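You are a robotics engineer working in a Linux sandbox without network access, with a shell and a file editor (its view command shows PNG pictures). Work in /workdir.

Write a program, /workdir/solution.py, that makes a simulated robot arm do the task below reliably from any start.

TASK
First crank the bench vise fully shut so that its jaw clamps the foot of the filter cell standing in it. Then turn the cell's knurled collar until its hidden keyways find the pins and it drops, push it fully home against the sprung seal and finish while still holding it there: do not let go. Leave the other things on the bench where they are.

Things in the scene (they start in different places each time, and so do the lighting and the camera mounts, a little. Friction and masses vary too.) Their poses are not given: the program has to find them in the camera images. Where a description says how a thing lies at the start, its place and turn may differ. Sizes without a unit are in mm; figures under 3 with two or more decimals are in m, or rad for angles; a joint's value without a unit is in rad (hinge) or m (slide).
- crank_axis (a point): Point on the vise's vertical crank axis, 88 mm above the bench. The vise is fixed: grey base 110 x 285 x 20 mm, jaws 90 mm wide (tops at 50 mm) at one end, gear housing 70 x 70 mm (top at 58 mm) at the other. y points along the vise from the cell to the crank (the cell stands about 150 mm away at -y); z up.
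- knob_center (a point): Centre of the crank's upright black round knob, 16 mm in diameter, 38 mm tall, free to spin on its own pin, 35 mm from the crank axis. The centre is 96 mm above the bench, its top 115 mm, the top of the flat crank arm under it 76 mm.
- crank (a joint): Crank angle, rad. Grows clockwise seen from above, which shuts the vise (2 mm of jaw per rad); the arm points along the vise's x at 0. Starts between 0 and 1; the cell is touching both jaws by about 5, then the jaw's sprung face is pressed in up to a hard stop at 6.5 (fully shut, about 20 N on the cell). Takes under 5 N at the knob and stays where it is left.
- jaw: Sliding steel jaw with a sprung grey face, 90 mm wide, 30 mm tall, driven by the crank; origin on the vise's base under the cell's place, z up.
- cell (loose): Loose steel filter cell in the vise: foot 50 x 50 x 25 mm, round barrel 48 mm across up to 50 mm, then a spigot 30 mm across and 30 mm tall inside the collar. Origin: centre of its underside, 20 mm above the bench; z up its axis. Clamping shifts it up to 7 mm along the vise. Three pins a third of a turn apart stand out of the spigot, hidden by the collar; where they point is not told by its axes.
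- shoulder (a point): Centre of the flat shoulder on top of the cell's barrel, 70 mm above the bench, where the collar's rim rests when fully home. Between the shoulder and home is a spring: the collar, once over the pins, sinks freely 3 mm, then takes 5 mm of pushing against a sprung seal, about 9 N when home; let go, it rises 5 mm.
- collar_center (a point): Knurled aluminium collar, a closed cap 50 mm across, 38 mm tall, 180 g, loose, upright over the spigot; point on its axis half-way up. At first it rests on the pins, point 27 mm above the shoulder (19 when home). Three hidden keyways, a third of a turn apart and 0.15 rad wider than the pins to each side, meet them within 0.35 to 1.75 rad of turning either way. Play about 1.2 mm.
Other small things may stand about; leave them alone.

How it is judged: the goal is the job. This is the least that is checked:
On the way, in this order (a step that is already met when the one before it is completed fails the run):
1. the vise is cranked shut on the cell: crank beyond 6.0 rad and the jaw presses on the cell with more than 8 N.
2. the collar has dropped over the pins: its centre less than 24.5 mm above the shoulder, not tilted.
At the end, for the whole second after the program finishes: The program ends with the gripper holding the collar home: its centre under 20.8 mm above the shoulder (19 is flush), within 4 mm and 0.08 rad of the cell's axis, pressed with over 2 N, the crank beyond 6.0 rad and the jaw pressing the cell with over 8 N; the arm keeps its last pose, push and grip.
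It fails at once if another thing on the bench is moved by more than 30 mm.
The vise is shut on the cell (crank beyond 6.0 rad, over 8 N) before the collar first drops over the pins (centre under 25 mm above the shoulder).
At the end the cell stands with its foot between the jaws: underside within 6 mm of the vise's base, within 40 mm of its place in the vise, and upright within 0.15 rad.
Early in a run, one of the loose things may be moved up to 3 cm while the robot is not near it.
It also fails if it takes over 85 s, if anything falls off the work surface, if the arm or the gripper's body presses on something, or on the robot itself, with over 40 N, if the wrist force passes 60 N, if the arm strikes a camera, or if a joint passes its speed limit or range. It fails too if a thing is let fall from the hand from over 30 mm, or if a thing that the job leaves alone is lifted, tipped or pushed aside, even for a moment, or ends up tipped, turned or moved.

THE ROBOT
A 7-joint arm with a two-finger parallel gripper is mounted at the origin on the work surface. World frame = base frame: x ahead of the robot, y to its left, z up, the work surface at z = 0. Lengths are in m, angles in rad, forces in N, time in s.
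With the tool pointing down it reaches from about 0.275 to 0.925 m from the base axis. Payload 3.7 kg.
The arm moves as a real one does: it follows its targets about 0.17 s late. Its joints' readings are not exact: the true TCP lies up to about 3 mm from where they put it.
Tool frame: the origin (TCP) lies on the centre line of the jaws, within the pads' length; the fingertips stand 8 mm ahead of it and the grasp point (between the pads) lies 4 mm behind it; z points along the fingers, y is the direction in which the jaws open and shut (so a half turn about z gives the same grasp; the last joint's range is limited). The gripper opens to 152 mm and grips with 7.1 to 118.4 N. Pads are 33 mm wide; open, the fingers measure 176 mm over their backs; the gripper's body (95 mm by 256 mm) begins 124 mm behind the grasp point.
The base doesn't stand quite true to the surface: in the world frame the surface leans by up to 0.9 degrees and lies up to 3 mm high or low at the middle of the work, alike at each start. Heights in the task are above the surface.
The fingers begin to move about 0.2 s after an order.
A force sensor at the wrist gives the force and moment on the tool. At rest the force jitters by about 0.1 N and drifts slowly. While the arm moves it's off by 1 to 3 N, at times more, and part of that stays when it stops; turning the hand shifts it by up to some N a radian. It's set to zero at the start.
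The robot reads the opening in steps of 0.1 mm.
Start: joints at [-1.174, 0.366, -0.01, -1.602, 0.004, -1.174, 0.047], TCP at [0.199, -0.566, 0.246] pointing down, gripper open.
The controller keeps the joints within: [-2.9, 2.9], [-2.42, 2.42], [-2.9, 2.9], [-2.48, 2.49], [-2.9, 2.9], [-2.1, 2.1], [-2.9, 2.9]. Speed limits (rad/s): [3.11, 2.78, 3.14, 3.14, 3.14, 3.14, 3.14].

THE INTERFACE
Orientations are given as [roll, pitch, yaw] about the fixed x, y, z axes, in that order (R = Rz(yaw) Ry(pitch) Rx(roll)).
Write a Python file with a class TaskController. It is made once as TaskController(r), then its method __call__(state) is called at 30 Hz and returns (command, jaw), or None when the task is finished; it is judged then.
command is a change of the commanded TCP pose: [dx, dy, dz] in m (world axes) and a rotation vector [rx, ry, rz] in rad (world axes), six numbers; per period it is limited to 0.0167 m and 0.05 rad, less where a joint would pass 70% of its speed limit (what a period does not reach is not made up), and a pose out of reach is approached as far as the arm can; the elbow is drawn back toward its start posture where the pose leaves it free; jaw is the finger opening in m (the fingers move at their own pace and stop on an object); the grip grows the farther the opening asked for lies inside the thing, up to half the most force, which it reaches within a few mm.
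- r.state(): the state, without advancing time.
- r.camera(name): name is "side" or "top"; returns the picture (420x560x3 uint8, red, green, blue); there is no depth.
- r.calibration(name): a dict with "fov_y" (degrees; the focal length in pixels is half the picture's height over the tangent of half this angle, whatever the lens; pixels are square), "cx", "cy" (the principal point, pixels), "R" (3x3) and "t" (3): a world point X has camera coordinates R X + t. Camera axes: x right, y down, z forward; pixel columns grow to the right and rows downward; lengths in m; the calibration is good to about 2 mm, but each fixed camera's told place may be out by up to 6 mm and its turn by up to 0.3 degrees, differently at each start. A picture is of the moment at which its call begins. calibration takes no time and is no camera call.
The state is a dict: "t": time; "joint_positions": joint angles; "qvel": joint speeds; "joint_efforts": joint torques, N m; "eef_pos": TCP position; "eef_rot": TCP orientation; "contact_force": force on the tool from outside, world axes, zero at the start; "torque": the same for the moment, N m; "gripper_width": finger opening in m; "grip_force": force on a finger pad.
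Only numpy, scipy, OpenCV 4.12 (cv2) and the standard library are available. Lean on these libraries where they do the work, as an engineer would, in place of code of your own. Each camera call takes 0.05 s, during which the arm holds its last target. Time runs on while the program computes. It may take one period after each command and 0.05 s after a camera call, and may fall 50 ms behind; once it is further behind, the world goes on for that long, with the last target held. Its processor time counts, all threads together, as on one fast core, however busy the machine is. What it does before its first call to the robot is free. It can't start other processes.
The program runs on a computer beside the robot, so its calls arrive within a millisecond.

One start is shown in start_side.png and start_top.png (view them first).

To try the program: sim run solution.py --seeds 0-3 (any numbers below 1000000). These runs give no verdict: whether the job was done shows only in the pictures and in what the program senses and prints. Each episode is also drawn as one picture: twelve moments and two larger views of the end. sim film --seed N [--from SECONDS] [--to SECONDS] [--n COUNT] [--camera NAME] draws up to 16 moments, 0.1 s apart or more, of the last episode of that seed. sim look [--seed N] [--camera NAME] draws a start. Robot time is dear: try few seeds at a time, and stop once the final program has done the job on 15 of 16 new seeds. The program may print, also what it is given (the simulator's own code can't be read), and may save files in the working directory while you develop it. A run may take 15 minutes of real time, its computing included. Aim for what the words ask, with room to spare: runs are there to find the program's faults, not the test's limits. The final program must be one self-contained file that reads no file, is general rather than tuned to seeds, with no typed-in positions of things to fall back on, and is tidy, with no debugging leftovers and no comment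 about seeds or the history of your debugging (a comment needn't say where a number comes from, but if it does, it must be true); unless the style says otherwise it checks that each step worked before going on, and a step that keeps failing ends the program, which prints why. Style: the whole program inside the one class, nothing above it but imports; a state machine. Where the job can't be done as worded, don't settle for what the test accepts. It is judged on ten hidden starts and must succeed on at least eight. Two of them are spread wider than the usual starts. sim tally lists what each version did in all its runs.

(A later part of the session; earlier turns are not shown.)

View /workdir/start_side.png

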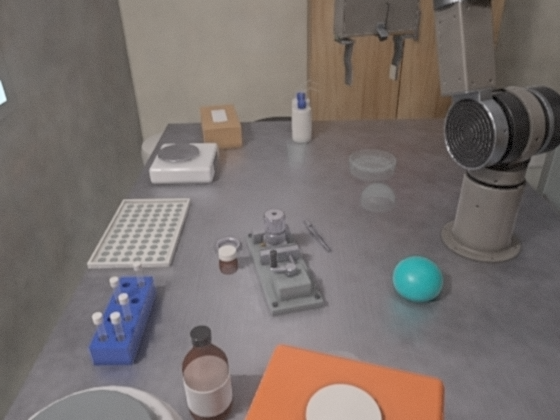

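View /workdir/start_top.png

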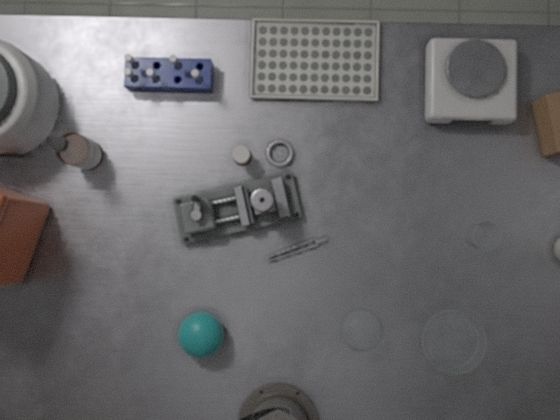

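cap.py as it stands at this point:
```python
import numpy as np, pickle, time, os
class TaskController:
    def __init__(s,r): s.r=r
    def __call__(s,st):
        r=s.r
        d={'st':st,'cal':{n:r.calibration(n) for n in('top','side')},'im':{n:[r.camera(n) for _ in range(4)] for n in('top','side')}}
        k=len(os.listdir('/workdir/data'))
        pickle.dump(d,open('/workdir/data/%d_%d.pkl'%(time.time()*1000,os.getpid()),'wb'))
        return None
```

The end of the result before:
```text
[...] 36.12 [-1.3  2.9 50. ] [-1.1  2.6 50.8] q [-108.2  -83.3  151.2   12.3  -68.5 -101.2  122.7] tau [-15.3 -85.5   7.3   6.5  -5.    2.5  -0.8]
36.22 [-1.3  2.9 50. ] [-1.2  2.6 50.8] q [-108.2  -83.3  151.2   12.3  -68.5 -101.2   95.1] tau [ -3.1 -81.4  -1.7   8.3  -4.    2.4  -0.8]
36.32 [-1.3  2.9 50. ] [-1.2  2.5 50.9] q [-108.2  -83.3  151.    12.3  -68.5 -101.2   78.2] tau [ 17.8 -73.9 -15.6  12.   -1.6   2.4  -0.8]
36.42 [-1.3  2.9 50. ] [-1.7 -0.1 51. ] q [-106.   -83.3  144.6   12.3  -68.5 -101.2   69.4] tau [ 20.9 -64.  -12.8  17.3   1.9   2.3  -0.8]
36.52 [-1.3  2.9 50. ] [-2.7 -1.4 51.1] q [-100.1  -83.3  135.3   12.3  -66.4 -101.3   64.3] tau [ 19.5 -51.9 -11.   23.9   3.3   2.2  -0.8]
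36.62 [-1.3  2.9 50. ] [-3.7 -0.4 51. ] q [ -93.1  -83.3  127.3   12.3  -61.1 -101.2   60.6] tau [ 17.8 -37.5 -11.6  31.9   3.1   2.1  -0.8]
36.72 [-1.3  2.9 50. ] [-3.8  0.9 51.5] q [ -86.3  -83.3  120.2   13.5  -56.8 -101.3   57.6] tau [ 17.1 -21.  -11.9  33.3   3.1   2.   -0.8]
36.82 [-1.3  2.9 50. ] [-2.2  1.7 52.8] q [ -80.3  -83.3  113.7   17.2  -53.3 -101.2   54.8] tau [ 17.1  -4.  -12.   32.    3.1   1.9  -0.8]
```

```bash
cd /workdir; cat > solution.py <<'E'
import cv2
import numpy as np
from scipy import ndimage
from scipy.spatial.transform import Rotation


class TaskController:
    """Cranks the vise shut, turns the collar onto its pins and holds it home.

    Each state is a generator that yields once per control period and returns
    the name of the next state. States steer by changing the reference (pos,
    yaw, jaw); the hand always points down. The top camera places things to
    about a centimetre and the fingers feel out the rest.
    """

    DT = 1 / 30
    TIME_LIMIT = 83.0
    MAX_TRIES = 3
    MAX_FORCE = 45.0

    # The vise's frame has its origin on the crank axis. Heights are above the bench.
    CRANK_RADIUS = 0.035
    CRANK_SHUT = 6.5
    KNOB_WIDTH = 0.016
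    KNOB_TOP = 0.115
    COLLAR_WIDTH = 0.050
    COLLAR_TOP = 0.116
    CELL_Y = -0.153

    TRAVEL_Z = 0.25
    HOVER_Z = 0.150
    KNOB_Z = 0.101
    COLLAR_Z = 0.107
    YAW_RANGE = 2.3          # hand yaw to either side of the arm's bearing

    CAGE_GAP = 0.004         # slack between the pads and the knob while cranking
    STOP_FORCE = 10.0        # push on the knob that only the hard stop resists
    LIGHT_GRIP = 8.0         # lets the pads slide down the collar
    TURN_RATE = 0.28
    SINK_RATE = 0.002
    HOME_FORCE = 15.0

    def __init__(self, r):
        self.r = r
        self.cal = r.calibration("top")
        self.states = {f.__name__: f for f in (
            self.find_vise, self.feel_knob, self.turn_crank, self.seat_crank,
            self.find_collar, self.feel_collar, self.turn_collar, self.push_home)}
        self.name = "find_vise"
        self.step = self.find_vise()
        self.failures = {}
        self.state = None

    # ---------------------------------------------------------------- machine

    def __call__(self, state):
        if self.state is None:
            self.pos, self.yaw = np.array(state["eef_pos"]), state["eef_rot"][2]
            self.jaw = state["gripper_width"]
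            self.sent_pos = self.pos.copy()
            self.sent_rot = Rotation.from_euler("xyz", state["eef_rot"])
            self.force_zero = np.zeros(3)
        self.state = state
        if state["t"] > self.TIME_LIMIT:
            print(f"Stopped in {self.name}: out of time")
            return None
        if np.linalg.norm(self.force) > self.MAX_FORCE:
            print(f"Stopped in {self.name}: too much force at the wrist")
            return None
        while True:
            try:
                next(self.step)
                return self.command(), self.jaw
            except StopIteration as finished:
                self.name = finished.value
                if self.name is None:
                    return None
                self.step = self.states[self.name]()

    def command(self):
        rot = Rotation.from_euler("xyz", [np.pi, 0.0, self.yaw])
        change = np.r_[self.pos - self.sent_pos, (rot * self.sent_rot.inv()).as_rotvec()]
        self.sent_pos, self.sent_rot = self.pos.copy(), rot
        return change

    def retry(self, why, state):
        """The state to go on with after a failure; None once this one keeps failing."""
        self.failures[self.name] = self.failures.get(self.name, 0) + 1
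        if self.failures[self.name] >= self.MAX_TRIES:
            print(f"Stopped in {self.name}: {why}")
            return None
        print(f"{self.name}: {why}; trying again")
        return state

    # ----------------------------------------------------------------- states

    def find_vise(self):
        yield from self.clear_view()
        self.take_picture()
        self.vise, score = self.locate_vise()
        if score < 0.45:
            return self.retry("the vise is not in the picture", "find_vise")
        self.crank = self.locate_crank()
        self.axis = self.vise[:2].copy()
        return "feel_knob"

    def feel_knob(self):
        """Touch the knob along and across the crank arm to place the crank axis."""
        arm = self.vise[2] - self.crank
        knob = self.axis + self.CRANK_RADIUS * self.unit(arm)
        yaw = self.wound_up(arm, knob)
        first = yaw - np.pi / 2
        self.jaw = self.KNOB_WIDTH + 0.040
        yield from self.glide([*knob, self.TRAVEL_Z], first)
        if not (yield from self.lower(self.KNOB_Z)):
            return self.retry("the fingers landed on something", "find_vise")
        for heading in (first, yaw):
            yield from self.glide([*knob, self.KNOB_Z], heading)
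            knob = yield from self.touch(knob, self.KNOB_WIDTH, 0.018)
            if knob is None:
                return self.retry("no knob between the fingers", "find_vise")
        self.axis = knob - self.CRANK_RADIUS * self.unit(arm)
        return "turn_crank"

    def turn_crank(self):
        """Walk the knob round between the loose pads, unwinding the wrist as needed.

        The hand turns with the crank, so one pad pushes while the knob is free
        to roll across it: position errors put no load on the vise.
        """
        goal = self.CRANK_SHUT - 0.45
        while self.crank < goal - 1e-6:
            yaw = self.wound_up(self.vise[2] - self.crank, self.axis)
            if yaw > self.yaw + 1.0:
                self.jaw = self.KNOB_WIDTH + 0.034
                yield from self.wait(0.3)
            yield from self.glide(self.knob_at(self.crank), yaw)
            yield from self.set_jaw(self.KNOB_WIDTH + self.CAGE_GAP)
            room = yaw - self.bearing(self.axis) + self.YAW_RANGE
            start = self.crank
            stroke = min(room, goal - start)
            for part in self.ramp(stroke / 0.8):
                self.follow_crank(start + part * stroke)
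                yield
                if self.pad_push > 1.5 * self.STOP_FORCE:
                    print("Stopped in turn_crank: the crank jams before the vise is shut")
                    return None
        return "seat_crank"

    def seat_crank(self):
        """Creep on until the crank meets its hard stop."""
        while self.pad_push < self.STOP_FORCE:
            if self.crank > self.CRANK_SHUT + 0.6:
                print("Stopped in seat_crank: the crank's hard stop was not felt")
                return None
            self.follow_crank(self.crank + 0.2 * self.DT)
            yield
        self.follow_crank(self.crank - 0.04)
        yield from self.set_jaw(self.KNOB_WIDTH + 0.030)
        return "find_collar"

    def find_collar(self):
        """Look again: clamping has shifted the cell."""
        yield from self.clear_view(self.vise_point(0.0, self.CELL_Y))
        self.take_picture()
        seen = self.locate_collar()
        if seen is None:
            return self.retry("the collar is not seen between the jaws", "find_collar")
        self.collar = seen + self.axis - self.vise[:2]
        return "feel_collar"

    def feel_collar(self):
        """Touch the collar from two sides and centre the hand on it."""
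        yaw = self.bearing(self.collar) + 1.1
        first = yaw - np.pi / 2
        self.jaw = self.COLLAR_WIDTH + 0.030
        yield from self.glide([*self.collar, self.pos[2]], first)
        if not (yield from self.lower(self.COLLAR_Z)):
            return self.retry("the fingers landed on something", "find_collar")
        for heading in (first, yaw):
            yield from self.glide([*self.collar, self.COLLAR_Z], heading)
            centre = yield from self.touch(self.collar, self.COLLAR_WIDTH, 0.010)
            if centre is None:
                return self.retry("no collar between the fingers", "find_collar")
            self.collar = centre
        return "turn_collar"

    def turn_collar(self):
        """Turn the collar while the pads slide slowly down it, until it gives way."""
        self.jaw = self.COLLAR_WIDTH + 0.006
        yield from self.centre_on(self.collar)
        yield from self.tare()
        if not (yield from self.grip_lightly()):
            return self.retry("the collar slipped the grip", "find_collar")
        start, loads = self.yaw, []
        while start - self.yaw < 2.4:
            loads.append(self.force[2])
            self.pos[2] -= self.SINK_RATE * self.DT
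            if max(loads) > 4.0 or len(loads) > 90:
                self.yaw -= self.TURN_RATE * self.DT
            self.hold_light_grip()
            yield
        return None

    def push_home(self):
        yield
        return None

    # ----------------------------------------------------------------- motion

    def wait(self, seconds):
        for _ in range(round(seconds / self.DT)):
            yield

    def ramp(self, seconds):
        """Fractions from 0 to 1, one per period, with a smooth start and stop."""
        count = max(int(np.ceil(seconds / self.DT)), 8)
        u = np.arange(1, count + 1) / count
        return u * u * (3 - 2 * u)

    def glide(self, goal, yaw, speed=0.25):
        """Move on an arc about the robot's base."""
        start = np.array([np.hypot(*self.pos[:2]), self.bearing(self.pos), self.pos[2], self.yaw])
        end = np.array([np.hypot(*goal[:2]), self.bearing(goal), goal[2], yaw])
        for part in self.ramp(max(np.linalg.norm(goal - self.pos) / speed, abs(yaw - self.yaw) / 0.95)):
            radius, bearing, z, self.yaw = start + part * (end - start)
            self.pos = np.r_[radius * self.unit(bearing), z]
            yield

    def lower(self, z):
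        """Go straight down to z; False if something is in the way."""
        yield from self.glide([*self.pos[:2], self.HOVER_Z], self.yaw, 0.15)
        yield from self.tare()
        for part in self.ramp((self.HOVER_Z - z) / 0.04):
            self.pos[2] = self.HOVER_Z + part * (z - self.HOVER_Z)
            yield
            if self.force[2] > 7.0:
                yield from self.glide([*self.pos[:2], self.HOVER_Z], self.yaw)
                return False
        return True

    def clear_view(self, spot=None):
        yield from self.wait(0.1)
        if spot is None:
            return
        yield from self.glide([*self.pos[:2], self.TRAVEL_Z - 0.03], self.yaw, 0.15)
        bearing = min(self.bearing(spot), self.bearing(spot) / 2) - 0.5
        yield from self.glide([*(0.5 * self.unit(bearing)), self.TRAVEL_Z], self.bearing(spot) - 0.5)
        yield from self.wait(0.3)

    def centre_on(self, xy):
        """Bring the measured hand position onto xy despite the joints' friction."""
        self.pos[:2] = xy
        yield from self.wait(0.8)
        for _ in range(45):
            error = xy - self.tcp[:2]
            if np.linalg.norm(error) < 0.0003:
                break
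            self.pos[:2] += 1.5 * error * self.DT
            yield

    def follow_crank(self, angle):
        self.yaw -= angle - self.crank
        self.crank = angle
        self.pos = self.knob_at(angle)

    # ---------------------------------------------------------------- fingers

    def set_jaw(self, width):
        self.jaw = width
        for _ in range(30):
            if abs(self.state["gripper_width"] - width) < 0.001:
                break
            yield

    def touch(self, guess, width, speed):
        """Close until a pad meets a round thing of this width, then open again.

        Returns guess corrected along the closing direction, or None.
        """
        opening = self.jaw
        yield from self.wait(0.4)
        forces = [self.force]
        while self.state["grip_force"] < 0.4:
            if self.state["gripper_width"] < width - 0.003:
                yield from self.set_jaw(opening)
                return None
            self.jaw -= speed * self.DT
            forces.append(self.force)
            yield
        slack, tcp = self.state["gripper_width"] - width, self.tcp[:2]
        across = self.unit(self.state["eef_rot"][2] + np.pi / 2)
        self.jaw, push = opening, np.zeros(3)
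        for _ in range(5):
            push += self.force - np.mean(forces[-10:], axis=0)
            yield
        yield from self.set_jaw(opening)
        side = np.sign(push[:2] @ across)
        return guess + across * ((tcp - guess) @ across + side * max(slack, 0.0) / 2)

    def grip_lightly(self):
        self.jaw = self.COLLAR_WIDTH + 0.001
        yield from self.wait(0.4)
        for _ in range(90):
            if self.state["grip_force"] > 0.7 * self.LIGHT_GRIP:
                return True
            self.hold_light_grip()
            yield
        return False

    def hold_light_grip(self):
        error = np.clip(self.state["grip_force"] / self.LIGHT_GRIP - 1, -1, 1)
        self.jaw += 0.0007 * error * self.DT

    # ---------------------------------------------------------------- sensing

    @property
    def tcp(self):
        return np.array(self.state["eef_pos"])

    @property
    def force(self):
        return np.asarray(self.state["contact_force"]) - self.force_zero

    @property
    def pad_push(self):
        """Load on a single touching pad; the reading is the mean of both."""
        return 2 * self.state["grip_force"]

    def tare(self):
        readings = []
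        for _ in range(6):
            readings.append(np.array(self.state["contact_force"]))
            yield
        self.force_zero = np.mean(readings, axis=0)

    # --------------------------------------------------------------- geometry

    @staticmethod
    def unit(angle):
        return np.array([np.cos(angle), np.sin(angle)])

    @staticmethod
    def bearing(point):
        return np.arctan2(point[1], point[0])

    def wound_up(self, yaw, point):
        """The same grasp as yaw with the most clockwise turning left in the wrist."""
        limit = self.bearing(point) + self.YAW_RANGE
        return limit - (limit - yaw) % np.pi

    def knob_at(self, angle):
        return np.r_[self.axis + self.CRANK_RADIUS * self.unit(self.vise[2] - angle), self.KNOB_Z]

    def vise_point(self, x, y):
        return self.vise[:2] + x * self.unit(self.vise[2]) + y * self.unit(self.vise[2] + np.pi / 2)

    # ----------------------------------------------------------------- vision

    def take_picture(self):
        """Average a few frames; the logarithm makes contrast independent of the light."""
        frames = [self.r.camera("top") for _ in range(4)]
        self.grey = np.log(np.mean(frames, axis=(0, 3)) + 5.0).astype(np.float32)

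    def brightness(self, x, y, z):
        """The picture's value where these world points appear."""
        p = np.stack(np.broadcast_arrays(x, y, z), -1) @ np.transpose(self.cal["R"]) + self.cal["t"]
        focal = 0.5 * self.grey.shape[0] / np.tan(np.radians(self.cal["fov_y"]) / 2)
        rows = focal * p[..., 1] / p[..., 2] + self.cal["cy"]
        cols = focal * p[..., 0] / p[..., 2] + self.cal["cx"]
        return ndimage.map_coordinates(self.grey, [rows, cols], order=1, mode="nearest")

    @staticmethod
    def ring(x, y, z, *radii):
        angles = np.linspace(0, 2 * np.pi, 12, endpoint=False)
        return np.array([(x + r * np.cos(a), y + r * np.sin(a), z) for r in radii for a in angles])

    @staticmethod
    def patch(xs, ys, z):
        return np.array([(x, y, z) for x in xs for y in ys])

    def contrast(self, marks, poses):
        """Score poses (x, y, yaw) of a model made of (bright points, dark points) pairs."""
        x, y, cos, sin = poses[:, :1], poses[:, 1:2], np.cos(poses[:, 2:]), np.sin(poses[:, 2:])

        def level(p):
            return self.brightness(x + cos * p[:, 0] - sin * p[:, 1],
                                   y + sin * p[:, 0] + cos * p[:, 1], p[:, 2]).mean(axis=1)

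        return np.mean([np.tanh((level(bright) - level(dark)) / 0.4) for bright, dark in marks], axis=0)

    def vise_marks(self):
        """Bolt holes, crank hub, guide rods and the tops of both jaws."""
        ring, patch = self.ring, self.patch
        along, across = np.linspace(-0.080, -0.042, 6), np.linspace(-0.04, 0.04, 8)
        holes = [(ring(x, y, 0.021, 0.009), ring(x, y, 0.021, 0.002))
                 for x in (-0.0447, 0.0447) for y in (0.044, -0.216)]
        hub = [(ring(0, 0, 0.08, 0.009), ring(0, 0, 0.08, 0.015))]
        rods = [(patch([x], along, 0.038), patch([x - 0.007, x + 0.007], along, 0.038))
                for x in (-0.022, 0.022)]
        jaws = [(patch(across, [-0.094, -0.105], 0.05), patch(across, [-0.086, -0.112], 0.05)),
                (patch(across, [-0.181, -0.199], 0.05), patch(across, [-0.175, -0.205], 0.05))]
        return holes + hub + rods + jaws

    def collar_candidates(self, centre, reach, count):
        """Best matches (xy, score) to the collar's top: a bright disc with a dark hole."""
        pitch, half = 0.002, 14
        offsets = np.arange(-reach - half * pitch, reach + (half + 0.5) * pitch, pitch)
        xs, ys = centre[0] + offsets, centre[1] + offsets
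        view = self.brightness(xs[None, :], ys[:, None], self.COLLAR_TOP)
        radius = pitch * np.hypot(*np.mgrid[-half:half + 1, -half:half + 1])
        face = cv2.GaussianBlur(np.float32((radius < 0.024) - 1.5 * (radius < 0.005)), (0, 0), 1)
        match = cv2.matchTemplate(view, face, cv2.TM_CCOEFF_NORMED)
        rows, cols = np.nonzero(match == ndimage.maximum_filter(match, 15))
        return [(np.array([xs[cols[i] + half], ys[rows[i] + half]]), match[rows[i], cols[i]])
                for i in np.argsort(-match[rows, cols])[:count]]

    def locate_vise(self):
        """Swing the vise model round each likely collar; returns (x, y, yaw) and its score."""
        marks = self.vise_marks()
        yaw, dx, dy = (g.ravel() for g in np.meshgrid(
            np.arange(-np.pi, np.pi, 0.04), np.linspace(-0.035, 0.035, 15), [0.143, 0.148, 0.153]))
        reach = np.c_[dx * np.cos(yaw) - dy * np.sin(yaw), dx * np.sin(yaw) + dy * np.cos(yaw)]
        steps = (np.indices((3, 3, 3)).reshape(3, -1).T - 1) * [0.002, 0.002, 0.015]
        fits = []
        for collar, _ in self.collar_candidates((0.5, 0.0), 0.42, 5):
            poses = np.c_[collar + reach, yaw]
            for scale in (1, 1, 1, 0.5, 0.5, 0.25, 0.25, 0.1, 0.1, 0):
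                scores = self.contrast(marks, poses)
                poses = poses[np.argmax(scores)] + scale * steps
            fits.append((poses[0], scores.max()))
        return max(fits, key=lambda fit: fit[1])

    def locate_crank(self):
        """The crank angle that best shows a bright arm ending in a dark knob."""
        along = np.linspace(0.014, 0.026, 5)
        marks = [(self.patch(along, [0.003 * side], 0.076), self.patch(along, [0.010 * side], 0.076))
                 for side in (-1, 1)]
        marks.append((self.ring(self.CRANK_RADIUS, 0, self.KNOB_TOP, 0.012),
                      self.ring(self.CRANK_RADIUS, 0, self.KNOB_TOP, 0.002, 0.005)))
        angles = np.arange(-0.15, 1.25, 0.01)
        return angles[np.argmax(self.contrast(marks, self.vise - np.outer(angles, [0, 0, 1])))]

    def locate_collar(self):
        """The collar's place if it stands against the fixed jaw, else None."""
        place = self.vise_point(0.0, self.CELL_Y)
        for xy, score in self.collar_candidates(place, 0.046, 3):
            if score > 0.45 and abs((xy - place) @ self.unit(self.vise[2] + np.pi / 2)) < 0.010:
                return xy
        return None
E
cat > mkdev.sh <<'E'
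#!/bin/bash
# builds dev.py: the solution plus logging
sed 's/^class TaskController:/class Base:/' solution.py > dev.py
cat >> dev.py <<'X'

import pickle, os, time
class TaskController(Base):
    def __call__(s, st):
        if not hasattr(s,'log'): s.log=[]; s.last=None; s.pics=[]
        out=Base.__call__(s,st)
        if s.name!=s.last:
            print(f"{st['t']:.1f} {s.name}", {k:np.round(getattr(s,k),4).tolist() for k in('crank','axis','collar') if hasattr(s,k)}); s.last=s.name
        s.log.append(dict(st,p=s.pos.copy(),yaw=s.yaw,jaw=s.jaw,tag=s.name,F=s.force,crank=getattr(s,'crank',0),collar=np.copy(getattr(s,'collar',np.zeros(2)))))
        if out is None:
            f='/workdir/logs/%.4f.pkl'%s.vise[0]
            pickle.dump(dict(log=s.log,vise=s.vise,axis=s.axis,pics=s.pics,cal=s.cal),open(f,'wb')); print(f,s.vise.round(3))
        return out
    def take_picture(s):
        Base.take_picture(s); s.pics.append(s.grey)
X
E
chmod +x mkdev.sh; ./mkdev.sh; sim run dev.py --seeds 0-0
cat > pl.py <<'E'
import pickle,numpy as np,sys
np.set_printoptions(precision=1,suppress=True,linewidth=220,floatmode='fixed')
d=pickle.load(open(sys.argv[1],'rb'));t0,t1,n=float(sys.argv[2]),float(sys.argv[3]),int(sys.argv[4])
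L=d['log']
for l in [l for l in L if t0<=l['t']<=t1][::n]:
    o=np.r_[d['axis'] if 'crank' in (l['tag'] or '') or l['tag']=='feel_knob' else L[-1]['collar'],0]
    print(f"{l['t']:.2f} {str(l['tag'])[:11]:11}",(l['p']-o)*1e3,(l['eef_pos']-o)*1e3,'F',l['F'],f"Tz {l['torque'][2]:.3f} jaw {l['jaw']*1e3:.2f} {l['gripper_width']*1e3:.1f} g {l['grip_force']:.1f} yaw {l['yaw']:.2f} {l['eef_rot'][2]:.2f} cr {l['crank']:.2f} q3 {l['joint_positions'][2]:.2f} q7 {l['joint_positions'][6]:.2f}")
E
```

```text
seed 0: ran (58.75 s, 0.28 s of it while the program computed)
  peaks (forces smoothed over 0.04 s; joint_speed as a share of its limit): {'wrist_N': 16.21, 'joint_speed': 0.4}
  printed:
    0.0 find_vise {}
    0.1 feel_knob {'crank': 0.78, 'axis': [0.569, 0.0352]}
    13.2 turn_crank {'crank': 0.78, 'axis': [0.5624, 0.034]}
    24.6 seat_crank {'crank': 6.0567, 'axis': [0.5624, 0.034]}
    28.0 find_collar {'crank': 6.5967, 'axis': [0.5624, 0.034]}
    30.8 feel_collar {'crank': 6.5967, 'axis': [0.5624, 0.034], 'collar': [0.5084, -0.1076]}
    44.2 turn_collar {'crank': 6.5967, 'axis': [0.5624, 0.034], 'collar': [0.5086, -0.1082]}
    57.5 None {'crank': 6.5967, 'axis': [0.5624, 0.034], 'collar': [0.5086, -0.1082]}
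    /workdir/logs/0.5690.pkl [ 0.569  0.035 -0.389]
seed 0 drawn, picture: /workdir/pics/film_18_0.png
1 run
```

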